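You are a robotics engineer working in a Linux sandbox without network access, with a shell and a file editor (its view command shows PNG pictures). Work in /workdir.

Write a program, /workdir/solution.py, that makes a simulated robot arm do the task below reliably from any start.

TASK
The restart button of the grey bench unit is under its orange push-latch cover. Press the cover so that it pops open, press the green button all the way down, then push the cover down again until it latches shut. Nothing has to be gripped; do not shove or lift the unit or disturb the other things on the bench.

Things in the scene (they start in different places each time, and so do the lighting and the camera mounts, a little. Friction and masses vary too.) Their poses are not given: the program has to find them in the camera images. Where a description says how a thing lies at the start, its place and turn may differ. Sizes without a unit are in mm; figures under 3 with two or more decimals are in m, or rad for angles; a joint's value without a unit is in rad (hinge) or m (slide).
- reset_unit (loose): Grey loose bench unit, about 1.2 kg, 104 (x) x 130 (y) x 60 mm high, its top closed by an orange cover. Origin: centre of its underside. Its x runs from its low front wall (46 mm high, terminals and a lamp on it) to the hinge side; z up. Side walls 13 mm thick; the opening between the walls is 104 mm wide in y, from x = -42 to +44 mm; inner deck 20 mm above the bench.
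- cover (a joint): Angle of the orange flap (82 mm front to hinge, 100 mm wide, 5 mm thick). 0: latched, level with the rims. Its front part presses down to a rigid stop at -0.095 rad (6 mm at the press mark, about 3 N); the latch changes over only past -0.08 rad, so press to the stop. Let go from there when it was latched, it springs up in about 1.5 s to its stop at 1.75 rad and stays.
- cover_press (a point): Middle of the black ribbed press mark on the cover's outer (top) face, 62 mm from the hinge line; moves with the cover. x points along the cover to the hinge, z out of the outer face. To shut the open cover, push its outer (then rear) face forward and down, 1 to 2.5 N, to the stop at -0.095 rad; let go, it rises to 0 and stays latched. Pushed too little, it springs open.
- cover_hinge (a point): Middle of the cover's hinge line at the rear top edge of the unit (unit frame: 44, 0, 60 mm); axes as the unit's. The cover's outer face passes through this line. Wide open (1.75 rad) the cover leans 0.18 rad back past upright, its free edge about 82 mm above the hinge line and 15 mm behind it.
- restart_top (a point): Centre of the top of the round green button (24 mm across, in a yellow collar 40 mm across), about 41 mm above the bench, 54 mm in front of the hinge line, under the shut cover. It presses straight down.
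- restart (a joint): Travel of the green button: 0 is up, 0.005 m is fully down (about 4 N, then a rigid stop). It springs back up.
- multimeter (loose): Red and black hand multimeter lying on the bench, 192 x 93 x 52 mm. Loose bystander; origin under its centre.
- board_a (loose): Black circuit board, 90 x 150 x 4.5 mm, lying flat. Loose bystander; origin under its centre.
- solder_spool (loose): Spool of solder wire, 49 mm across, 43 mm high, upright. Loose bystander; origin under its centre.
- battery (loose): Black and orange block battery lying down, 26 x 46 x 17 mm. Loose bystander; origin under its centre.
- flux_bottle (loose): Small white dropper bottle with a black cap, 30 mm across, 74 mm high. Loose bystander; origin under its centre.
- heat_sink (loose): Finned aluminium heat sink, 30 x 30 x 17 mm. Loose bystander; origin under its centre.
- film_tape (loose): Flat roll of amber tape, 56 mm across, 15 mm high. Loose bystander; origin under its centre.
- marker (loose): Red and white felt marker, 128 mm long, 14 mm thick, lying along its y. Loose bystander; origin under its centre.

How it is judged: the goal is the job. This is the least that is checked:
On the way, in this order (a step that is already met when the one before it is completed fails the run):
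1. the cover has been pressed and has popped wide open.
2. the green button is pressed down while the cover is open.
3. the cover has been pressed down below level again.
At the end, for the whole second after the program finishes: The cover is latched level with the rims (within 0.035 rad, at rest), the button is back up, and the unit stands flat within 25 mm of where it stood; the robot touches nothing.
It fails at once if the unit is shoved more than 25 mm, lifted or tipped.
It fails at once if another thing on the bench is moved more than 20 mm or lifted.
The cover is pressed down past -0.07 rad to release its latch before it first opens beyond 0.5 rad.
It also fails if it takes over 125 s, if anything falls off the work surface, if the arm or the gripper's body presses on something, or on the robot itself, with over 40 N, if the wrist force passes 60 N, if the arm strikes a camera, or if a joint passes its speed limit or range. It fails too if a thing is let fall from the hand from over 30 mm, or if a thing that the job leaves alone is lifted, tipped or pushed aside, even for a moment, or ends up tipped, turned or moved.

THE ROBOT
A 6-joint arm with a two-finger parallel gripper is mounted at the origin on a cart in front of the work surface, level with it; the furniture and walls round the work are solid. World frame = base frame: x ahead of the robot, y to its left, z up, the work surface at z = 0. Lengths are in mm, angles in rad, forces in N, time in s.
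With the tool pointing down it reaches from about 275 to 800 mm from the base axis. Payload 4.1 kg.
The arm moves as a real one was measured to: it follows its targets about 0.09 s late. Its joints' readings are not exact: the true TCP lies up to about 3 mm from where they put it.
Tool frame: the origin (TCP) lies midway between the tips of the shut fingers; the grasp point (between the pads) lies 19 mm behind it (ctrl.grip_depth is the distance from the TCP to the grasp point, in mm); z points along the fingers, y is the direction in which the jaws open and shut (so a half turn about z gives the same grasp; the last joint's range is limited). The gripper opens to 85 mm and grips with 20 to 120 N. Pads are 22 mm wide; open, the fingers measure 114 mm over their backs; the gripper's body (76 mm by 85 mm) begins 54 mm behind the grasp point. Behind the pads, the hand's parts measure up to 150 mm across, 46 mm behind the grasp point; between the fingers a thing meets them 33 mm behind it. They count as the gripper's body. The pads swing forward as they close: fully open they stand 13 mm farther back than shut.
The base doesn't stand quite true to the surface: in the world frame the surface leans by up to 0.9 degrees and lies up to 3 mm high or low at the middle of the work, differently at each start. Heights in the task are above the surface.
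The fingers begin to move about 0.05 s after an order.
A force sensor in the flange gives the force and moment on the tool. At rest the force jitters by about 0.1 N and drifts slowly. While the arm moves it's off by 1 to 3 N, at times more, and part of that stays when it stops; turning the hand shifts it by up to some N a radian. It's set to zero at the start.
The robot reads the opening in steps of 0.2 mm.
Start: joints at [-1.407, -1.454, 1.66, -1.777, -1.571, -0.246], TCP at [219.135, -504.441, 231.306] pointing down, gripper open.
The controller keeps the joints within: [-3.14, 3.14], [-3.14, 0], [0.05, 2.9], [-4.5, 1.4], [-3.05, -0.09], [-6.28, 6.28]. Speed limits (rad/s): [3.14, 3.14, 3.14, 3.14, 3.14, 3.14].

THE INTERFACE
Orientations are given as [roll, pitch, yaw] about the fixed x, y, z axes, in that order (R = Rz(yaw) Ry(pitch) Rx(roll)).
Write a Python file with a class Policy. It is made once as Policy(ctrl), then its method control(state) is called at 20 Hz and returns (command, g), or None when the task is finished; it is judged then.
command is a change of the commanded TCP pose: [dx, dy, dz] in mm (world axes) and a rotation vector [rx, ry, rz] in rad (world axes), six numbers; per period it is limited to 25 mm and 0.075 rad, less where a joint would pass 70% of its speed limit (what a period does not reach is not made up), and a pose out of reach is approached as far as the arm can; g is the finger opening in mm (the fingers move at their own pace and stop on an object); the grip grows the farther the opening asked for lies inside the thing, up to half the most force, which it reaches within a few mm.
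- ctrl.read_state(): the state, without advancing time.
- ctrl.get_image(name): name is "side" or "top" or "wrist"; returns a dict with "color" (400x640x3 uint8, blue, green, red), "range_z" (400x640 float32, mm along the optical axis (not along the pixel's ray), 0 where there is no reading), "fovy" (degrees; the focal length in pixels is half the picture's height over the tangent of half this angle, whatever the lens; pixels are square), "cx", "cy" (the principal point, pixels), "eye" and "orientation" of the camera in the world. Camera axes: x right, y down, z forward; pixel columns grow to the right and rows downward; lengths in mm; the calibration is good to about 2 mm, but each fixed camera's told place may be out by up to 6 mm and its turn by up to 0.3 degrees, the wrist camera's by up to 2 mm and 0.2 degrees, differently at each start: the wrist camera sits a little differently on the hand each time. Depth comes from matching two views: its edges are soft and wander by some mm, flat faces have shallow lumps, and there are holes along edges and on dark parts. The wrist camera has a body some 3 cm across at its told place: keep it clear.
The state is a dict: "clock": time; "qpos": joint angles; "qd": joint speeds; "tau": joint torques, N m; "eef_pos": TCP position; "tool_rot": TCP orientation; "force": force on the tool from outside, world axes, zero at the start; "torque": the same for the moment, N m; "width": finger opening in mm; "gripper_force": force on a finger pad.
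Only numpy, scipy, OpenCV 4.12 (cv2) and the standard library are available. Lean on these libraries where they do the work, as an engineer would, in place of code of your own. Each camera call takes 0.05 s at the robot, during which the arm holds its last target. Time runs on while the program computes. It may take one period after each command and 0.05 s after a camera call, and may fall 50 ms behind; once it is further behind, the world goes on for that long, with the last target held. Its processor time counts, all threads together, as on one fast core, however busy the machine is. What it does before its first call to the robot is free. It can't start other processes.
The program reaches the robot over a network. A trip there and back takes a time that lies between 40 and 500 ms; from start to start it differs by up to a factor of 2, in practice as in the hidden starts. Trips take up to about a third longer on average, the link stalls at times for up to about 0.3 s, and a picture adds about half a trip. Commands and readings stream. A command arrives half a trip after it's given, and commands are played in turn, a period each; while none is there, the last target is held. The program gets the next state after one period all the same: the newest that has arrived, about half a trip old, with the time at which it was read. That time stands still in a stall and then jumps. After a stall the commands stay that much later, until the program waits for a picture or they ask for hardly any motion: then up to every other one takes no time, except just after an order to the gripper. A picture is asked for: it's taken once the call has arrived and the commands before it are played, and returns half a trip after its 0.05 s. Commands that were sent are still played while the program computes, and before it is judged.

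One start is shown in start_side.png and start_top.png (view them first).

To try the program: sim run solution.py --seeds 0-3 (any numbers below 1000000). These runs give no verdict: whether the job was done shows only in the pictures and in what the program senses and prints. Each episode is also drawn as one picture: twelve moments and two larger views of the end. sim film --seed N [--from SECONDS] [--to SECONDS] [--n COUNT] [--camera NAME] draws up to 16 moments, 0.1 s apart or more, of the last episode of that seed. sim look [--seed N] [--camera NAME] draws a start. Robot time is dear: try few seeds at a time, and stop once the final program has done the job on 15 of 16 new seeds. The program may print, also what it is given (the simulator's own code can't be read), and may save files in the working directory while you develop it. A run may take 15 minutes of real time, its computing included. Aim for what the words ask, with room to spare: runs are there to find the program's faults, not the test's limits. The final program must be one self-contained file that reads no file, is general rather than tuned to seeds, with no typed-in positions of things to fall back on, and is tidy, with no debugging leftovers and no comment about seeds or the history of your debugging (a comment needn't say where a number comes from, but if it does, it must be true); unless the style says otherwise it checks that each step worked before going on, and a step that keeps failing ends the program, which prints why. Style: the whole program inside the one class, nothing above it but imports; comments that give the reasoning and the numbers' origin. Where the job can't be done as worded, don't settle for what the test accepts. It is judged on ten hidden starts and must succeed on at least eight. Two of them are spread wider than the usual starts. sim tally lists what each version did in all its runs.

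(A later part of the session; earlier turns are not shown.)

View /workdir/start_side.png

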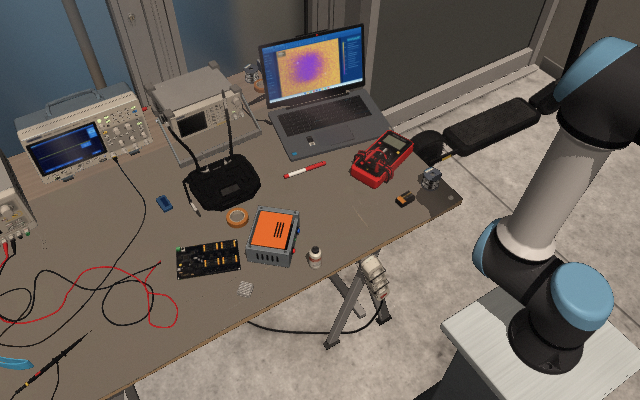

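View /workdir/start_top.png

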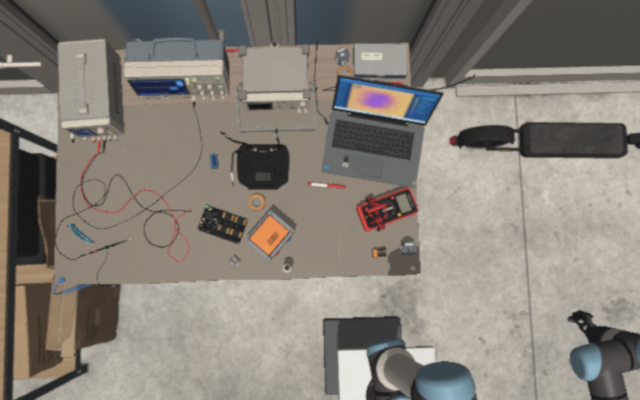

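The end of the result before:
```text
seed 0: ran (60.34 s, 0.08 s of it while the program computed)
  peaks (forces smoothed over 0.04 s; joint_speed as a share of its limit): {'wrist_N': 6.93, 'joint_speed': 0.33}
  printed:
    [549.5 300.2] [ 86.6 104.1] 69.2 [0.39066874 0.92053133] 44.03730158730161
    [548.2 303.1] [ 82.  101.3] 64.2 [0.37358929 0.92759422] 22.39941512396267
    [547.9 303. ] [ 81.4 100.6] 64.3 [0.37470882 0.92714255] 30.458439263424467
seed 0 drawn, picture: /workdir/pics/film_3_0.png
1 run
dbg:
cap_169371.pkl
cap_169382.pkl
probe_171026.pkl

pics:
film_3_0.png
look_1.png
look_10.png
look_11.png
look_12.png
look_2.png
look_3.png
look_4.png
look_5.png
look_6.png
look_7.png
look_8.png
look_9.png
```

```bash
cd /workdir; cat > pl.py <<'E'
import pickle,sys,glob,numpy as np,cv2
log,ims=pickle.load(open(sorted(glob.glob('dbg/probe*'))[-1],'rb'))
L=[l for l in log if l[0]=='press']
for t,st,p in L[::10]: print(round(st['clock'],2),p.round(2),st['eef_pos'].round(2),st['force'].round(1),st['width'])
I=[i[1]['color'] for i in ims]
cv2.imwrite('d.png',np.vstack([np.hstack(I[i:i+2]) for i in (0,2,4)]))
E
python3 pl.py; python3 -c "import matplotlib"
```

View /workdir/d.png

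```text
10.88 [540.07 283.56  70.32] [540.13 283.56  90.66] [ 2.9 -2.1  0.2] 0.0
11.32 [540.07 283.56  70.32] [540.03 283.52  71.2 ] [ 2.6 -2.6 -0.8] 0.0
11.89 [540.07 283.56  70.32] [540.07 283.55  70.31] [ 3.2 -2.2 -0.5] 0.0
12.39 [540.07 283.56  70.26] [540.09 283.54  70.33] [ 3.1 -2.  -0.4] 0.0
12.86 [540.07 283.56  69.83] [540.08 283.55  70.31] [ 2.8 -2.1 -0.5] 0.0
13.36 [540.07 283.56  69.37] [540.08 283.54  69.84] [ 2.7 -2.1 -0.3] 0.0
13.87 [540.07 283.56  68.97] [540.07 283.55  69.39] [ 2.8 -2.3 -0. ] 0.0
14.4 [540.07 283.56  68.53] [540.07 283.54  68.93] [ 3.  -2.3 -0.2] 0.0
14.88 [540.07 283.56  68.18] [540.09 283.55  68.57] [ 2.9 -2.4 -0.1] 0.0
15.38 [540.07 283.56  67.76] [540.08 283.55  68.23] [ 3.  -2.5 -0.1] 0.0
15.88 [540.07 283.56  67.35] [540.09 283.55  67.83] [ 3.3 -2.5 -0.2] 0.0
16.3 [540.07 283.56  66.95] [540.07 283.56  67.39] [ 3.2 -2.4 -0.3] 0.0
16.87 [540.07 283.56  66.59] [540.09 283.55  67.02] [ 3.2 -2.  -0.3] 0.0
17.39 [540.07 283.56  66.14] [540.09 283.57  66.62] [ 3.5 -2.6  0. ] 0.0
17.89 [540.07 283.56  65.7 ] [540.09 283.57  66.17] [ 2.8 -2.2 -0.5] 0.0
18.38 [540.07 283.56  65.3 ] [540.1  283.54  65.75] [ 3.  -2.4 -0.2] 0.0
18.88 [540.07 283.56  64.9 ] [540.1  283.55  65.36] [ 3.4 -2.6 -0.2] 0.0
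19.37 [540.07 283.56  64.51] [540.08 283.56  64.93] [ 3.  -2.7 -0.5] 0.0
19.89 [540.07 283.56  64.16] [540.08 283.54  64.53] [ 3.4 -2.3 -0.1] 0.0
20.33 [540.07 283.56  63.85] [540.1  283.56  64.32] [ 2.7 -2.5  1.6] 0.0
20.86 [540.07 283.56  63.47] [540.11 283.56  63.98] [ 3.  -2.7  1.8] 0.0
21.39 [540.07 283.56  63.12] [540.11 283.56  63.58] [ 2.8 -2.4  2.1] 0.0
21.82 [540.07 283.56  62.91] [540.13 283.58  63.36] [ 3.2 -2.2  2. ] 0.0
22.39 [540.07 283.56  62.71] [540.12 283.56  63.04] [ 2.8 -2.2  1.9] 0.0
22.86 [540.07 283.56  62.36] [540.13 283.59  62.84] [ 3.2 -1.9  1.8] 0.0
23.39 [540.07 283.56  61.99] [540.13 283.59  62.51] [ 2.8 -2.1  1.8] 0.0
23.8 [540.07 283.56  61.74] [540.13 283.59  62.21] [ 2.9 -2.4  2.2] 0.0
24.38 [540.07 283.56  61.59] [540.13 283.62  61.93] [ 2.9 -2.4  2. ] 0.0
24.86 [540.07 283.56  61.3 ] [540.12 283.62  61.78] [ 3.2 -2.3  2.3] 0.0
25.34 [540.07 283.56  60.98] [540.15 283.61  61.47] [ 2.8 -2.1  2.1] 0.0
25.78 [540.07 283.56  60.74] [540.14 283.63  61.24] [ 3.1 -2.   2.4] 0.0
26.39 [540.07 283.56  60.48] [540.15 283.64  60.93] [ 2.9 -2.   2.5] 0.0
26.83 [540.07 283.56  60.24] [540.17 283.63  60.77] [ 2.8 -2.2  2.4] 0.0
27.4 [540.07 283.56  59.94] [540.16 283.67  60.47] [ 3.1 -2.1  2.1] 0.0
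27.88 [540.07 283.56  59.8 ] [540.15 283.68  60.15] [ 2.8 -1.7  1.9] 0.0
28.38 [540.07 283.56  59.56] [540.18 283.66  60.03] [ 2.9 -1.8  2.2] 0.0
28.89 [540.07 283.56  59.3 ] [540.19 283.67  59.8 ] [ 3.5 -1.6  2.2] 0.0
29.32 [540.07 283.56  59.1 ] [540.19 283.69  59.6 ] [ 3.3 -1.4  2.3] 0.0
29.88 [540.07 283.56  58.81] [540.19 283.71  59.33] [ 3.2 -1.2  2. ] 0.0
30.39 [540.07 283.56  58.63] [540.19 283.73  59.08] [ 3.1 -1.3  2.6] 0.0
30.89 [540.07 283.56  58.51] [540.24 283.74  58.99] [ 2.6 -1.3  4.2] 0.0
31.37 [540.07 283.56  58.4 ] [540.25 283.75  58.92] [ 2.4 -1.4  4.8] 0.0
31.82 [540.07 283.56  58.32] [540.24 283.76  58.82] [ 2.3 -1.5  5.6] 0.0
32.39 [540.07 283.56  58.3 ] [540.26 283.74  58.79] [ 1.9 -1.4  6.1] 0.0
32.83 [540.07 283.56  58.27] [540.26 283.77  58.79] [ 1.8 -1.6  6.1] 0.0
33.35 [540.07 283.56  58.26] [540.27 283.75  58.77] [ 1.9 -1.6  6.4] 0.0
33.9 [540.07 283.56  58.25] [540.27 283.76  58.77] [ 1.9 -1.7  6.4] 0.0
34.39 [540.07 283.56  58.23] [540.27 283.74  58.75] [ 1.6 -1.6  6.6] 0.0
34.84 [540.07 283.56  58.23] [540.29 283.75  58.74] [ 1.6 -1.6  6.5] 0.0
35.35 [540.07 283.56  58.22] [540.28 283.76  58.75] [ 1.6 -1.7  6.9] 0.0
35.88 [540.07 283.56  58.22] [540.27 283.76  58.73] [ 1.4 -1.9  6.7] 0.0
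36.35 [540.07 283.56  58.22] [540.27 283.75  58.72] [ 1.5 -1.9  6.8] 0.0
36.85 [540.07 283.56  58.21] [540.29 283.76  58.75] [ 1.4 -1.7  6.9] 0.0
37.4 [540.07 283.56  58.21] [540.27 283.77  58.73] [ 1.7 -1.6  6.8] 0.0
37.84 [540.07 283.56  58.21] [540.28 283.77  58.73] [ 1.7 -1.6  6.9] 0.0
38.38 [540.07 283.56  58.21] [540.27 283.77  58.72] [ 1.6 -1.9  6.5] 0.0
38.89 [540.07 283.56  58.21] [540.27 283.77  58.75] [ 1.7 -1.9  6.8] 0.0
39.37 [540.07 283.56  58.21] [540.27 283.76  58.72] [ 1.6 -1.8  6.8] 0.0
39.86 [540.07 283.56  58.21] [540.27 283.76  58.74] [ 1.6 -1.6  6.9] 0.0
40.38 [540.07 283.56  58.21] [540.28 283.76  58.74] [ 1.8 -1.6  6.7] 0.0
40.88 [540.07 283.56  58.21] [540.28 283.77  58.74] [ 1.6 -1.4  7. ] 0.0
41.32 [540.07 283.56  58.21] [540.28 283.78  58.75] [ 1.6 -1.6  6.9] 0.0
41.89 [540.07 283.56  58.21] [540.28 283.77  58.72] [ 1.4 -1.3  6.8] 0.0
42.39 [540.07 283.56  58.21] [540.29 283.77  58.76] [ 1.7 -1.5  6.9] 0.0
42.88 [540.07 283.56  58.21] [540.27 283.75  58.72] [ 1.6 -1.7  6.8] 0.0
43.39 [540.07 283.56  58.2 ] [540.27 283.77  58.72] [ 1.5 -1.9  6.6] 0.0
43.83 [540.07 283.56  58.2 ] [540.28 283.76  58.73] [ 1.7 -1.3  7.1] 0.0
44.39 [540.07 283.56  58.2 ] [540.28 283.77  58.73] [ 1.7 -1.6  6.6] 0.0
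44.89 [540.07 283.56  58.2 ] [540.27 283.77  58.73] [ 1.3 -1.6  6.9] 0.0
45.35 [540.07 283.56  58.2 ] [540.28 283.76  58.72] [ 1.4 -1.8  6.9] 0.0
45.83 [540.07 283.56  58.2 ] [540.28 283.75  58.72] [ 1.7 -1.8  6.6] 0.0
46.38 [540.07 283.56  58.19] [540.27 283.76  58.71] [ 1.4 -1.9  6.7] 0.0
46.86 [540.07 283.56  58.19] [540.29 283.76  58.73] [ 1.6 -1.7  7. ] 0.0
47.38 [540.07 283.56  58.19] [540.29 283.77  58.73] [ 1.3 -1.4  6.9] 0.0
47.89 [540.07 283.56  58.19] [540.29 283.76  58.73] [ 1.8 -1.8  6.8] 0.0
48.38 [540.07 283.56  58.19] [540.28 283.75  58.71] [ 1.4 -1.8  6.8] 0.0
48.89 [540.07 283.56  58.19] [540.28 283.75  58.72] [ 1.6 -1.7  6.8] 0.0
49.39 [540.07 283.56  58.19] [540.29 283.77  58.74] [ 1.5 -1.5  6.8] 0.0
49.89 [540.07 283.56  58.19] [540.28 283.76  58.71] [ 1.5 -1.6  7.2] 0.0
50.38 [540.07 283.56  58.19] [540.29 283.77  58.72] [ 1.6 -1.7  6.8] 0.0
50.86 [540.07 283.56  58.19] [540.27 283.75  58.71] [ 1.6 -1.8  6.9] 0.0
51.39 [540.07 283.56  58.19] [540.28 283.77  58.71] [ 1.5 -1.5  7. ] 0.0
Traceback (most recent call last):
  File "<string>", line 1, in <module>
    import matplotlib
ModuleNotFoundError: No module named 'matplotlib'
```

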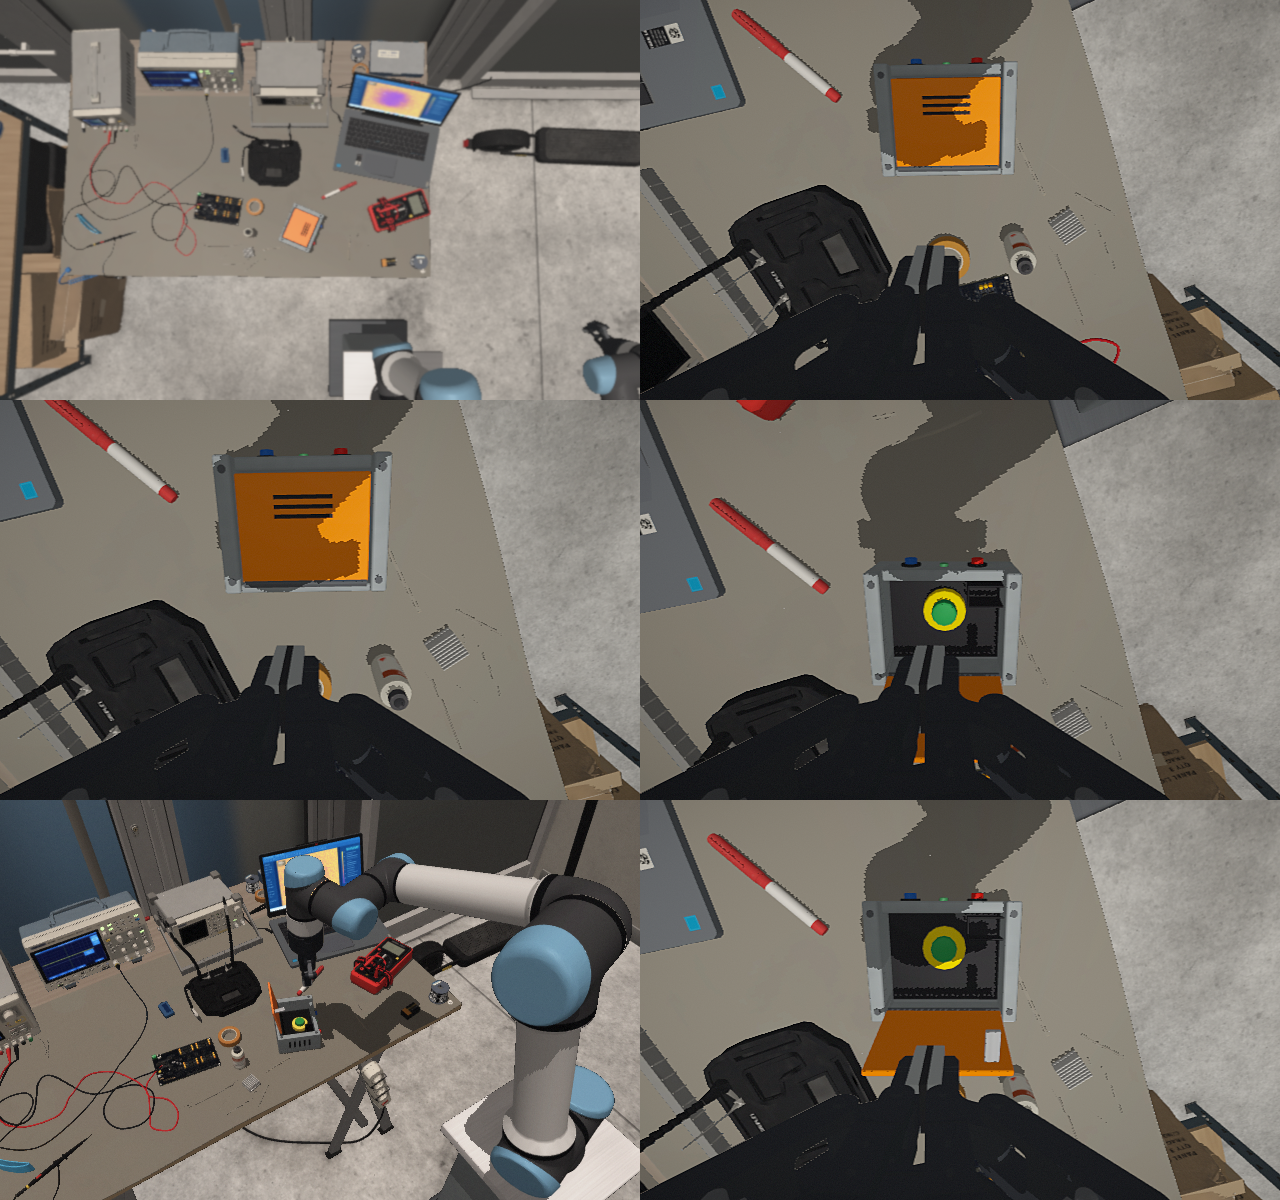

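```bash
cd /workdir; cat > an.py <<'E'
import pickle,glob,numpy as np,cv2
from scipy.spatial.transform import Rotation as Ro
log,ims=pickle.load(open(sorted(glob.glob('dbg/probe*'))[-1],'rb'))
for k in (3,5):
    im=ims[k][1];f=200/np.tan(np.radians(im['fovy'])/2);v,u=np.mgrid[:400,:640];z=im['range_z']
    P=np.dstack([(u-im['cx'])/f*z,(v-im['cy'])/f*z,z])@Ro.from_euler('xyz',im['orientation']).as_matrix().T+im['eye']
    hsv=cv2.cvtColor(im['color'],cv2.COLOR_BGR2HSV)
    c=np.array([547.9,303])-13*np.array([.3747,.927]);r=np.linalg.norm(P[...,:2]-c,axis=2)
    print(c)
    for n,lo,hi in(('g',(50,100,40),(90,255,255)),('y',(22,150,60),(35,255,255))):
        m=(cv2.inRange(hsv,lo,hi)>0)&(z>0)&(r<30); print(n,m.sum(),np.median(P[m],0),np.percentile(P[m][:,2],[10,90]),np.median(hsv[m],0))
    print([round(np.median(P[(r>a)&(r<a+2)&(z>0)][:,2]),1) for a in range(0,30,2)])
    if k==5: cv2.imwrite('d.png',np.hstack([cv2.resize(im['color'][80:300,200:410],None,fx=3.5,fy=3.5),cv2.resize(ims[3][1]['color'][130:350,200:410],None,fx=3.5,fy=3.5)]))
for i in range(1,13):
    a=cv2.imread(f'pics/look_{i}.png');h=cv2.cvtColor(a,cv2.COLOR_BGR2HSV)[195:275,240:345]
    m=cv2.inRange(h,(5,90,90),(30,255,255))>0
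    print(i,np.median(h[m],0),np.median(h[~m],0))
E
python3 an.py
```

View /workdir/d.png

```text
[543.0289 290.949 ]
g 502 [542.59342952 291.04190499  45.43587058] [42.10537031 46.7021477 ] [ 69. 180. 154.]
y 922 [540.62872799 287.80680799  36.39917974] [31.13983244 38.90392138] [ 27. 255. 219.]
[np.float64(46.0), np.float64(46.3), np.float64(46.3), np.float64(45.9), np.float64(45.1), np.float64(42.3), np.float64(45.0), np.float64(38.4), np.float64(36.7), np.float64(35.6), np.float64(33.6), np.float64(32.2), np.float64(63.8), np.float64(180.3), np.float64(198.9)]
[543.0289 290.949 ]
g 512 [543.27797744 292.00429132  45.13904693] [42.42709307 46.33986524] [ 69. 186.  90.]
y 955 [542.07496302 290.58047968  36.22910919] [31.26131878 38.50529808] [ 26. 251. 140.]
[np.float64(46.0), np.float64(45.8), np.float64(45.7), np.float64(45.3), np.float64(44.8), np.float64(41.5), np.float64(37.4), np.float64(36.8), np.float64(36.0), np.float64(264.8), np.float64(268.9), np.float64(264.1), np.float64(245.7), np.float64(237.1), np.float64(210.9)]
1 [ 11. 165. 225.] [ 18.  49. 140.]
2 [ 12. 163. 227.] [ 18.  41. 143.]
3 [ 13. 147. 238.] [ 16.  34. 152.]
4 [ 17. 142. 214.] [ 18.  39. 169.]
5 [ 17. 143. 207.] [ 16.  48. 168.]
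6 [ 18. 136. 189.] [ 16.  32. 145.]
7 [ 16. 147. 195.] [ 17.  37. 138.]
8 [ 20. 138. 214.] [ 17.  55. 173.]
9 [ 18. 136. 216.] [ 18.  39. 156.]
10 [ 12. 150. 233.] [ 16.  44. 154.]
11 [ 10. 170. 217.] [ 17.  36. 135.]
12 [ 16. 146. 219.] [ 18.  33. 157.]
```

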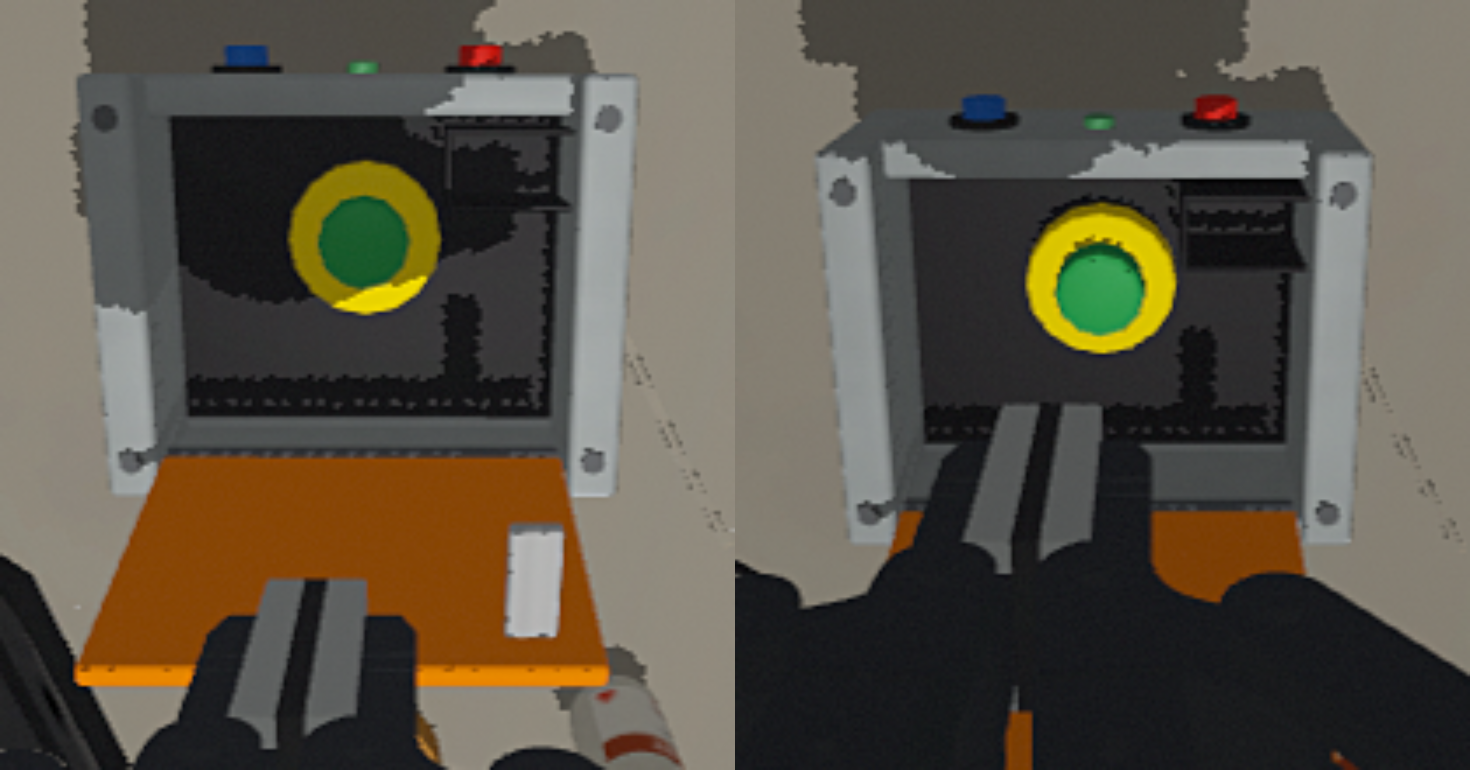

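```bash
cd /workdir; cat > solution.py <<'E'
import cv2
import numpy as np
from scipy.spatial.transform import Rotation


class Policy:
    """Pops the unit's cover open, presses the restart button and latches the cover again.

    The shut fingers serve as one pusher, always pointing straight down. The jaws lie along
    the hinge, which turns the hand's thin side to the open cover, and the wrist camera is on
    the unit's front side, from where it sees both the button and the cover.

    The job is a generator that yields one command per period. Lengths are in mm, angles in
    rad, forces in N. Places on the unit are given from the middle of the hinge line, as
    distances ahead (towards the front wall) and up.
    """

    DT = 0.05                   # control period
    UP = np.array([0.0, 0.0, 1.0])

    # From the task's description.
    COVER_SIZE = (82.0, 100.0)  # front to hinge, width
    COVER_HEIGHT = 60.0
    MARK_AHEAD = 62.0
    OPEN_ANGLE = 1.75
    BUTTON_AHEAD = 54.0
    BUTTON_UP = 41.0 - 60.0
    BUTTON_DIAMETER = 24.0
    BUTTON_TRAVEL = 5.0
    HALF_PAD = 11.0

    # The pressed cover slopes down to the front, so the pads touch it with their rear edge;
    # the stop is at -0.095 rad.
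    COVER_TRAVEL = 0.095 * (MARK_AHEAD - HALF_PAD)
    # The cover sweeps 82 mm above the hinge; the fingertips cross it well above that.
    CLEAR_UP = 115.0
    # The camera is 75 mm ahead of the fingers: from here it looks straight down on the
    # button, and the fingers hide neither the shut cover nor much of the open one.
    VIEW_AHEAD = -5.0
    # A press starts this far above the face: 3 mm of TCP error, 2 of the camera, and depth.
    HOVER = 7.0
    # Twice the stronger spring (the button's 4 N), so only a rigid stop gives this much.
    STOP_FORCE = 8.0
    # Readings come late, so a press limits how far the target may lead the arm. Against a
    # stop the arm was measured to push about 14 N per mm of lead: this caps it near 17 N.
    PRESS_LEAD = 1.2
    PRESS_SPEED = 3.0
    # Above the springs' forces plus the sensor's error in motion: the hand has hit something.
    BUMP_FORCE = 15.0
    TRIES = 3
    DEADLINE = 117.0            # leaves time to lift the hand within the 125 s allowed

    def __init__(self, ctrl):
        cv2.setNumThreads(1)
        self.ctrl = ctrl
        self.state = ctrl.read_state()
        # Commands are increments, so the commanded pose is kept here.
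        self.pos = np.array(self.state["eef_pos"], float)
        self.rot = Rotation.from_euler("xyz", self.state["tool_rot"])
        self.yaw = float(self.state["tool_rot"][2])
        self.hinge = None       # middle of the hinge line
        self.ahead = None       # level unit vector from the hinge to the front wall
        self.job = self.run()

    def control(self, state):
        self.state = state
        command = next(self.job, None)
        return None if command is None else (command, 0.0)

    # ------------------------------------------------------------------ the job

    def run(self):
        try:
            for command in self.restart_unit():
                yield command
                if self.state["clock"] > self.DEADLINE:
                    raise RuntimeError("time ran out")
            print("Done: the button was pressed and the cover is latched again.")
        except RuntimeError as why:
            print(f"Stopped: {why}.")
            if self.hinge is not None:
                yield from self.rise()

    def restart_unit(self):
        yield from self.locate_unit()
        for attempt, complaint in (
                (self.open_cover, "the cover did not pop wide open"),
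                (self.press_button, "the button did not go all the way down"),
                (self.shut_cover, "the cover did not latch")):
            for count in range(1, self.TRIES + 1):
                if (yield from attempt()):
                    break
                print(f"Try {count}: {complaint}.")
            else:
                raise RuntimeError(f"{complaint} in {self.TRIES} tries")

    def locate_unit(self):
        """A fixed camera gives a rough place; the wrist camera refines it from above."""
        for name in ("top", "side") * self.TRIES:
            # The fixed cameras' depth was seen to be out by 10 mm or more, so the outline is
            # projected to the cover's known height instead.
            found = self.find_shut_cover(self.look(name), self.COVER_HEIGHT)
            if found:
                break
        else:
            raise RuntimeError("the fixed cameras show no shut orange cover")
        self.hinge, self.ahead = found
        yield from self.swing_to_view()
        for _ in range(self.TRIES):
            yield from self.settle()
            found = self.find_shut_cover(self.look("wrist"))
            if found:
                # Only a picture from close to the intended viewpoint is trusted.
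                agrees = (np.linalg.norm(found[0] - self.hinge) < 15
                          and found[1] @ self.ahead > np.cos(0.2))
                self.hinge, self.ahead = found
                if agrees:
                    return
                yield from self.go_to_view()
        raise RuntimeError("the wrist camera could not confirm the cover's place")

    def open_cover(self):
        mark = self.on_unit(self.MARK_AHEAD, 0)
        yield from self.move(self.on_unit(self.MARK_AHEAD, self.CLEAR_UP), self.facing_yaw())
        yield from self.move(mark + self.HOVER * self.UP, guarded=True)
        yield from self.press(mark[2] - self.COVER_TRAVEL)
        # The cover follows the rising fingers until its edge slips out from under them.
        yield from self.rise()
        yield from self.go_to_view()
        angle = yield from self.resting_cover_angle()
        if abs(angle) > 0.2 and not self.is_wide_open(angle):
            raise RuntimeError(f"the cover hangs part open, at {angle:.2f} rad")
        return self.is_wide_open(angle)

    def press_button(self):
        button = self.find_button(self.look("wrist"))
        if button is None:
            return False
        yield from self.move(np.r_[button[:2], self.pos[2]])
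        yield from self.move(button + self.HOVER * self.UP, guarded=True)
        pressed = yield from self.press(button[2] - self.BUTTON_TRAVEL)
        yield from self.rise()
        if not pressed:
            yield from self.go_to_view()
        return pressed

    def shut_cover(self):
        """Drops the fingers behind the open cover and leads it round its hinge."""
        # 0.2 rad behind the open cover the pads clear its free edge by about 10 mm. The arc
        # ends just short of level, with the fingers over the press mark.
        first, last = self.OPEN_ANGLE + 0.2, 0.05
        # The pads' front edge does the pushing. It starts 16 mm inside the free edge, so it
        # cannot miss, and keeps far from the hinge, where the least force is needed.
        radii = (self.COVER_SIZE[0] - 16, self.MARK_AHEAD + self.HALF_PAD)

        def arc(share):
            angle = first + share * (last - first)
            radius = radii[0] + share * (radii[1] - radii[0])
            return self.on_unit(radius * np.cos(angle) - self.HALF_PAD,
                                radius * np.sin(angle)), self.yaw

        start = arc(0)[0]
        yield from self.move(np.r_[start[:2], self.pos[2]])
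        yield from self.move(start, speed=80, guarded=True)
        # Slowly: the hinge is damped, and the push must stay too weak to slide the unit.
        yield from self.follow(arc, 8.0, guarded=True)
        yield from self.press(self.hinge[2] - self.COVER_TRAVEL)
        yield from self.rise()
        yield from self.go_to_view()
        angle = yield from self.resting_cover_angle()
        # A cover that has not latched springs right open, so this test can be coarse.
        if abs(angle) > 0.1 and not self.is_wide_open(angle):
            raise RuntimeError(f"the cover hangs at {angle:.2f} rad, neither latched nor open")
        return not self.is_wide_open(angle)

    def is_wide_open(self, angle):
        return angle > self.OPEN_ANGLE - 0.15

    def resting_cover_angle(self):
        """The cover's angle, once two pictures in a row agree on it."""
        before = None
        for _ in range(6):
            yield from self.hold(0.3)
            angle = self.cover_angle(self.look("wrist"))
            if angle is not None and before is not None and abs(angle - before) < 0.03:
                return angle
            before = angle
        raise RuntimeError("the wrist camera does not show the cover at rest")

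    # ------------------------------------------------------------------ motion

    def on_unit(self, ahead, up):
        return self.hinge + ahead * self.ahead + up * self.UP

    def facing_yaw(self):
        """The hand's yaw that puts the camera (on the tool's +x) on the unit's front side."""
        wanted = np.arctan2(self.ahead[1], self.ahead[0])
        yaw = self.yaw + (wanted - self.yaw + np.pi) % (2 * np.pi) - np.pi
        # The last joint is about the arm's azimuth less the yaw; keep it well inside 2 pi.
        twist = yaw - np.arctan2(self.hinge[1], self.hinge[0])
        return yaw - 2 * np.pi * np.sign(twist) if abs(twist) > 1.6 * np.pi else yaw

    def command(self, pos, yaw):
        rot = Rotation.from_euler("xyz", [np.pi, 0, yaw])
        change = np.r_[pos - self.pos, (rot * self.rot.inv()).as_rotvec()]
        self.pos, self.rot, self.yaw = np.array(pos, float), rot, yaw
        return change

    def follow(self, path, seconds, guarded=False):
        """Runs along path(share) -> (position, yaw), easing in and out."""
        force = np.array(self.state["force"])
        steps = int(np.ceil(seconds / self.DT))
        for step in range(1, steps + 1):
            yield self.command(*path((1 - np.cos(np.pi * step / steps)) / 2))
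            if guarded and np.linalg.norm(self.state["force"] - force) > self.BUMP_FORCE:
                raise RuntimeError("the hand met something unexpected")

    def duration(self, distance, speed, turn):
        """The eased move's peak is pi/2 of its mean; turns peak at 1 rad/s (the limit is 1.5)."""
        return max(0.4, np.pi / 2 * max(distance / speed, abs(turn)))

    def move(self, goal, yaw=None, speed=150.0, guarded=False):
        start, yaw0 = self.pos, self.yaw
        turn = 0.0 if yaw is None else yaw - yaw0
        yield from self.follow(lambda s: (start + s * (goal - start), yaw0 + s * turn),
                               self.duration(np.linalg.norm(goal - start), speed, turn), guarded)

    def swing_to_view(self):
        """Goes round the base, since a straight line could pass inside the arm's reach."""
        def polar(p):
            return np.array([np.hypot(p[0], p[1]), np.arctan2(p[1], p[0]), p[2]])

        # High over the bench, and down only at the end.
        view = self.on_unit(self.VIEW_AHEAD, self.CLEAR_UP)
        start, goal = polar(self.pos), polar(np.r_[view[:2], max(view[2], self.pos[2])])
        yaw0, turn = self.yaw, self.facing_yaw() - self.yaw

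        def path(share):
            radius, azimuth, z = start + share * (goal - start)
            return (np.array([radius * np.cos(azimuth), radius * np.sin(azimuth), z]),
                    yaw0 + share * turn)

        length = np.hypot(goal[0] - start[0], max(start[0], goal[0]) * (goal[1] - start[1]))
        yield from self.follow(path, self.duration(length, 350.0, turn))
        yield from self.move(view)

    def go_to_view(self):
        yield from self.move(self.on_unit(self.VIEW_AHEAD, self.CLEAR_UP), self.facing_yaw())
        yield from self.settle()

    def rise(self):
        """Straight up, out of the cover's sweep."""
        yield from self.move(np.r_[self.pos[:2], self.hinge[2] + self.CLEAR_UP], speed=120.0)

    def hold(self, seconds):
        """Stands still, and returns the mean upward force meanwhile."""
        forces = []
        for _ in range(round(seconds / self.DT)):
            yield np.zeros(6)
            forces.append(self.state["force"][2])
        return np.mean(forces)

    def settle(self):
        """Waits until the late readings show the arm standing at its target."""
        for _ in range(round(4.0 / self.DT)):
            yield np.zeros(6)
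            # The cover's spring alone was measured to hold the arm back by about 0.2 mm.
            if (np.linalg.norm(self.state["eef_pos"] - self.pos) < 0.8
                    and np.abs(self.state["qd"]).max() < 0.02):
                return
        raise RuntimeError("the arm did not reach its target")

    def press(self, stop_height):
        """Pushes down until a rigid stop is felt; tells if it lay at the expected height."""
        yield from self.settle()
        # The sensor's offset changes with every move, so it is read anew.
        offset = yield from self.hold(0.4)
        # The TCP, the camera and its depth together stay within this.
        tolerance = 4.0
        lowest = stop_height - 2 * tolerance
        give_up = self.state["clock"] + 20.0
        while self.pos[2] > lowest and self.state["clock"] < give_up:
            if self.state["force"][2] - offset > self.STOP_FORCE:
                # A spike passes; a stop still pushes back once the arm is at rest.
                yield from self.hold(0.3)
                if (yield from self.hold(0.3)) - offset > self.STOP_FORCE - 1:
                    return abs(self.state["eef_pos"][2] - stop_height) < tolerance
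            z = max(self.pos[2] - self.PRESS_SPEED * self.DT,
                    self.state["eef_pos"][2] - self.PRESS_LEAD)
            yield self.command(np.r_[self.pos[:2], min(z, self.pos[2])], self.yaw)
        return False

    # ------------------------------------------------------------------ vision

    def look(self, name):
        """A picture as HSV, with each pixel's ray (world axes, per mm of depth)."""
        image = self.ctrl.get_image(name)
        depth = image["range_z"]
        rows, cols = np.indices(depth.shape)
        focal = depth.shape[0] / 2 / np.tan(np.radians(image["fovy"]) / 2)
        rays = np.dstack([(cols - image["cx"]) / focal, (rows - image["cy"]) / focal,
                          np.ones(depth.shape)])
        return {"hsv": cv2.cvtColor(image["color"], cv2.COLOR_BGR2HSV),
                "rays": rays @ Rotation.from_euler("xyz", image["orientation"]).as_matrix().T,
                "eye": np.array(image["eye"]), "depth": depth}

    @staticmethod
    def measured_points(view, mask):
        mask = mask & (view["depth"] > 0)
        return view["eye"] + view["rays"][mask] * view["depth"][mask][:, None]

    @staticmethod
    def points_at_height(view, mask, height):
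        """Where the pixels' rays meet a level plane: far crisper at edges than depth is."""
        rays = view["rays"][mask]
        return (view["eye"] + rays * (height - view["eye"][2]) / rays[:, 2:])[:, :2]

    @staticmethod
    def orange(view, saturation=105):
        """In the top camera the cover was seen at hue 10 to 20 and saturation over 135, the
        bench at saturation 55 or less. The low bound on brightness lets shadows through."""
        return cv2.inRange(view["hsv"], (4, saturation, 45), (27, 255, 255))

    @staticmethod
    def blobs(mask, least_pixels):
        """The filled convex outline of each patch of the mask."""
        for contour in cv2.findContours(mask, cv2.RETR_EXTERNAL, cv2.CHAIN_APPROX_SIMPLE)[0]:
            if cv2.contourArea(contour) >= least_pixels:
                yield cv2.fillConvexPoly(np.zeros_like(mask), cv2.convexHull(contour), 1) > 0

    def find_shut_cover(self, view, known_height=None):
        """(hinge, ahead) of the orange patch that best fits the cover's size, or None."""
        best, least_misfit = None, 20.0
        # Other thresholds are tried only if the light is such that the usual one fails.
        for saturation in (105, 140, 75):
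            for blob in self.blobs(self.orange(view, saturation), 300):
                points = self.measured_points(view, blob)
                if len(points) < 50:
                    continue
                height = np.median(points[:, 2])
                # This rules out the tape, the laptop's screen and the boxes on the floor.
                if abs(height - self.COVER_HEIGHT) > 30:
                    continue
                height = known_height or height
                flat = self.points_at_height(view, blob, height)
                centre, size, degrees = cv2.minAreaRect(flat.astype(np.float32))
                misfit = np.abs(np.sort(size) - self.COVER_SIZE).sum()
                if misfit >= least_misfit:
                    continue
                # The short side runs from hinge to front; the black mark tells which way.
                angle = np.radians(degrees + (90 if size[0] > size[1] else 0))
                axis = np.array([np.cos(angle), np.sin(angle)])
                along, across = ((flat - centre) @ np.array([axis, [-axis[1], axis[0]]]).T).T
                half = self.COVER_SIZE[0] / 2
                brightness = view["hsv"][..., 2][blob]
                windows = [(np.abs(side * along - (self.MARK_AHEAD - half)) < 10)
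                           & (np.abs(across) < 18) for side in (1, -1)]
                # A low percentile picks out the ribs, which are darker than any shadow.
                dark = [np.percentile(brightness[window], 20) for window in windows]
                ahead = np.r_[axis if dark[0] < dark[1] else -axis, 0.0]
                best, least_misfit = (np.r_[centre, height] - half * ahead, ahead), misfit
            if best:
                break
        return best

    def cover_angle(self, view):
        """Median angle of the orange points about the hinge line, or None if few are seen."""
        # Eroding drops the edges, where depth is soft.
        mask = cv2.erode(self.orange(view), np.ones((5, 5), np.uint8)) > 0
        points = self.measured_points(view, mask) - self.hinge
        ahead, up = points @ self.ahead, points[:, 2]
        across = points @ np.cross(self.UP, self.ahead)
        radius = np.hypot(ahead, up)
        # Within the cover's sweep: the yellow collar lies below it, the latch to one side.
        swept = (radius > 35) & (radius < 85) & (np.abs(across) < 35) & (up > -12)
        if swept.sum() < 300:
            return None
        return float(np.median(np.arctan2(up[swept], ahead[swept])))

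    def find_button(self, view):
        """Centre of the top of the green disc, if there is one where the button should be."""
        expected = self.on_unit(self.BUTTON_AHEAD, self.BUTTON_UP)
        # The button was seen at hue 69 and saturation 180, in light and in shadow.
        green = cv2.inRange(view["hsv"], (48, 90, 30), (90, 255, 255))
        for blob in self.blobs(green, 200):
            flat = self.points_at_height(view, blob, expected[2])
            centre, radius = cv2.minEnclosingCircle(flat.astype(np.float32))
            if (abs(2 * radius - self.BUTTON_DIAMETER) < 6
                    and np.linalg.norm(centre - expected[:2]) < 15):
                return np.r_[centre, expected[2]]
        return None
E
cat > devtail.py <<'E'

import pickle, time
_P = Policy
class Policy(_P):
    def __init__(s, c):
        s.ims=[]; s.log=[]; super().__init__(c)
    def control(s, st):
        s.log.append((st,s.pos.copy()))
        r = super().control(st)
        if r is None:
            q=np.array([l[0]['qpos'] for l in s.log]); print('q6',q[:,5].min().round(2),q[:,5].max().round(2))
        return r
    def find_shut_cover(s,v,h=None):
        r=super().find_shut_cover(v,h); print('t%.1f cover'%s.state['clock'],r and (r[0].round(1),round(float(np.degrees(np.arctan2(r[1][1],r[1][0]))),1))); return r
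    def cover_angle(s,v):
        r=super().cover_angle(v); print('t%.1f angle'%s.state['clock'],r and round(r,3)); return r
    def find_button(s,v):
        r=super().find_button(v); print('button off',None if r is None else (r-s.on_unit(54,-19)).round(1)); return r
    def press(s,h):
        i=len(s.log); t=s.state['clock']
        r=yield from super().press(h)
        L=s.log[i:]; z=np.array([l[0]['eef_pos'][2] for l in L])-h; f=np.array([l[0]['force'][2] for l in L])
        print('t%.1f-%.1f press'%(t,s.state['clock']),r,'stop err %.2f'%z[-1],'f',' '.join('%d:%.1f'%(k,f[abs(z-z[-1]-k)<.3].mean()) for k in range(9,-1,-1) if (abs(z-z[-1]-k)<.3).any()),'max %.1f'%f.max())
        return r
    def follow(s,p,sec,guarded=False):
        i=len(s.log)
        yield from super().follow(p,sec,guarded)
        if sec==8.0:
            F=np.array([l[0]['force'] for l in s.log[i:]]); F=F-F[10:20].mean(0)
            print(' arc fwd',(F@s.ahead)[:160].reshape(10,16).mean(1).round(1),'up',F[:160,2].reshape(10,16).mean(1).round(1))
    def restart_unit(s):
        yield from super().restart_unit()
        h=s.hinge; r=_P.find_shut_cover(s,s.look('wrist')); print('unit moved',r and (r[0]-h).round(1))
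E
cat solution.py devtail.py > dev.py; sim run dev.py --seeds 0-2
```

```text
seed 0: ran (63.0 s)
  peaks (forces smoothed over 0.04 s; joint_speed as a share of its limit): {'wrist_N': 16.6, 'joint_speed': 0.25}
  printed:
    t0.0 cover (array([565.5, 338. ,  60. ]), -113.0)
    t6.9 cover (array([563.4, 340.9,  64.3]), -112.0)
    t9.5-18.9 press True stop err -1.26 f 9:0.1 8:0.1 7:0.2 6:1.5 5:1.9 4:1.8 3:1.9 2:2.0 1:2.2 0:10.7 max 11.8
    t22.1 angle 1.692
    t23.3 angle 1.69
    button off [0.4 1.6 0. ]
    t26.7-35.6 press True stop err 0.07 f 9:-0.2 8:0.0 7:0.4 6:0.4 5:1.8 4:2.2 3:3.2 2:3.5 1:4.0 0:12.1 max 15.6
     arc fwd [ 0.  -0.2 -0.5 -0.6 -1.4 -1.3 -1.5 -1.4 -1.5 -1.7] up [ 0.3  0.3 -0.1 -0.7 -0.5 -0.1  0.2  0.9  1.3  1.9]
    t47.5-55.6 press True stop err -1.21 f 9:1.8 8:1.6 7:1.7 6:1.8 5:1.7 4:1.7 3:1.3 2:1.9 1:2.6 0:10.7 max 12.2
    t58.9 angle -0.003
    t60.0 angle -0.003
    unit moved [-0.1 -0.1 -0. ]
    Done: the button was pressed and the cover is latched again.
    q6 -0.25 2.33
seed 1: ran (69.03 s)
  peaks (forces smoothed over 0.04 s; joint_speed as a share of its limit): {'wrist_N': 15.22, 'joint_speed': 0.18}
  printed:
    t0.0 cover (array([506.1, 392.4,  60. ]), 38.4)
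    t7.1 cover (array([508.7, 386.6,  63.4]), 38.6)
    t9.9-21.1 press True stop err -2.85 f 9:0.4 8:0.3 7:0.1 6:1.8 5:2.3 4:2.3 3:2.7 2:2.5 1:2.9 0:10.6 max 12.0
    t24.6 angle 1.688
    t25.6 angle 1.69
    button off [-1.5 -1.3  0. ]
    t29.1-39.7 press True stop err -1.45 f 9:0.7 8:0.5 7:0.5 6:0.8 5:2.1 4:2.7 3:3.2 2:3.4 1:3.8 0:9.9 max 13.6
     arc fwd [-0.1 -0.2 -0.6 -1.3 -1.6 -1.3 -2.  -2.3 -2.  -1.6] up [ 0.5  0.1  0.1 -0.6 -0.6  0.1  0.5  1.1  2.1  1.7]
    t51.7-61.2 press True stop err -2.95 f 9:1.7 8:1.4 7:1.5 6:2.0 5:2.1 4:2.5 3:2.6 2:2.3 1:3.5 0:11.1 max 12.8
    t64.7 angle 0.001
    t65.7 angle 0.002
    unit moved [-0.2 -0.3  0.1]
    Done: the button was pressed and the cover is latched again.
    q6 -0.25 -0.21
seed 2: ran (69.07 s)
  peaks (forces smoothed over 0.04 s; joint_speed as a share of its limit): {'wrist_N': 18.15, 'joint_speed': 0.46}
  printed:
    t0.0 cover (array([561.9, 260.1,  60. ]), 148.5)
    t6.4 cover (array([560. , 258. ,  60.9]), 148.5)
    t9.1-20.0 press True stop err -1.30 f 9:0.5 8:0.2 7:0.1 6:1.6 5:2.1 4:2.1 3:1.8 2:2.0 1:2.5 0:9.4 max 10.6
    t23.6 angle 1.709
    t24.8 angle 1.707
    button off [ 1.6 -1.1  0. ]
    t28.6-39.2 press True stop err -0.04 f 9:0.1 8:0.3 7:0.5 6:0.3 5:1.2 4:1.7 3:2.3 2:2.9 1:3.8 0:11.7 max 16.3
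     arc fwd [ 0.1 -0.   0.1 -1.  -1.2 -1.3 -1.9 -1.4 -1.5 -1.3] up [-0.1 -0.2 -0.6 -1.4 -1.5 -0.9 -0.5 -0.1  0.6  0.9]
    t51.1-61.0 press True stop err -1.34 f 9:1.4 8:1.2 7:1.3 6:1.8 5:2.3 4:2.1 3:2.3 2:2.4 1:2.6 0:10.7 max 11.8
    t64.4 angle 0.002
    t65.6 angle 0.003
    unit moved [ 0.2 -0.3 -0. ]
    Done: the button was pressed and the cover is latched again.
    q6 -0.25 3.98
seed 0 drawn, picture: /workdir/pics/film_6_0.png
seed 1 drawn, picture: /workdir/pics/film_6_1.png
seed 2 drawn, picture: /workdir/pics/film_6_2.png
3 run
```

View /workdir/pics/film_6_1.png

```bash
cd /workdir; sim film --seed 2 --from 26 --to 54 --n 16 --camera side
```

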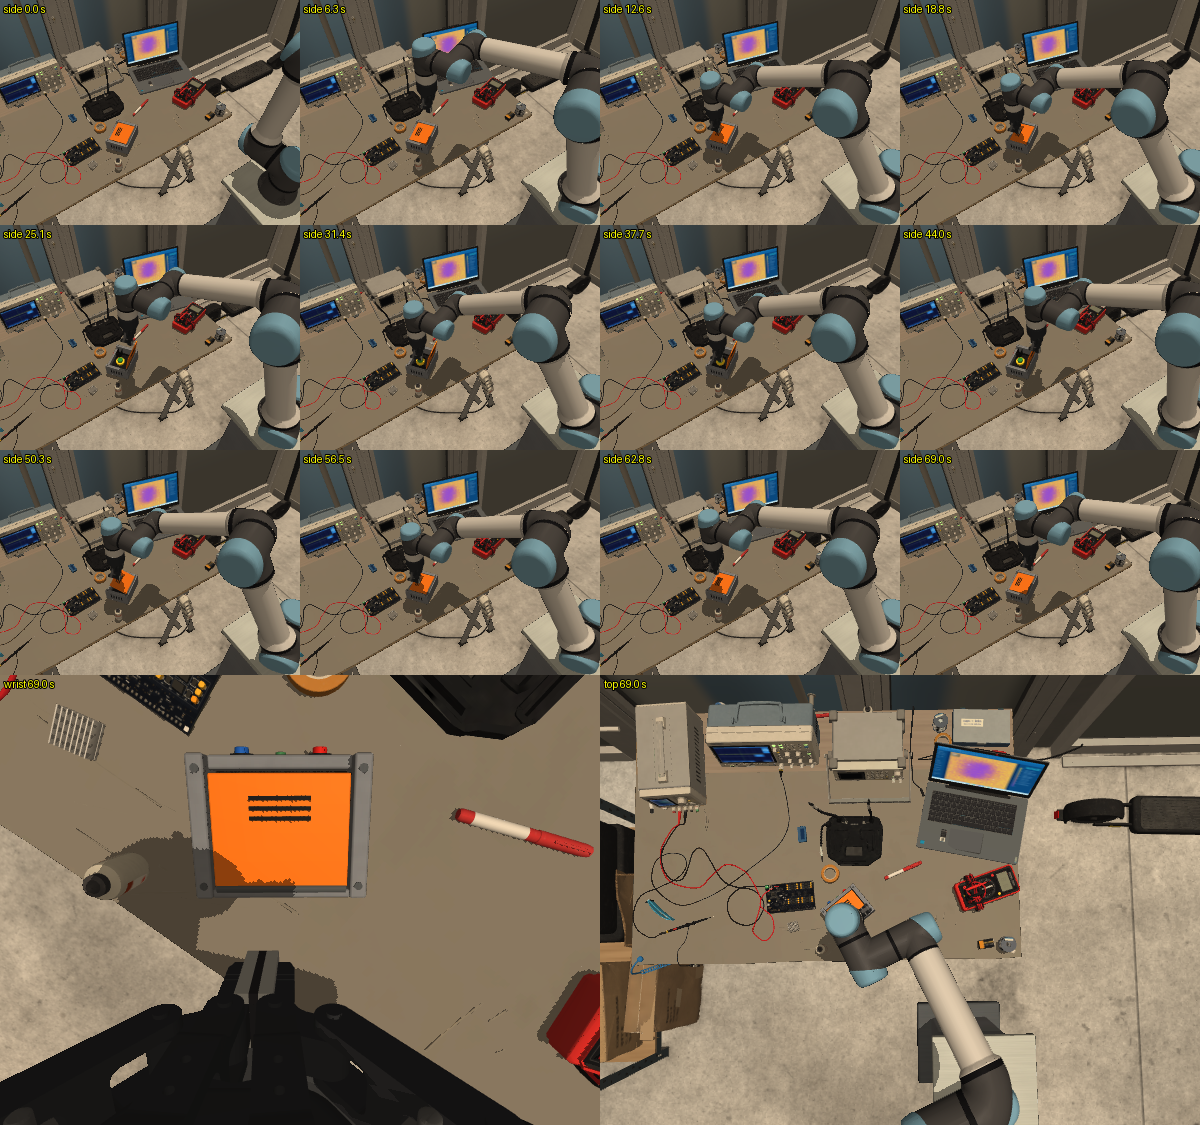

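```text
picture: /workdir/pics/part_0_2.png
```

View /workdir/pics/part_0_2.png

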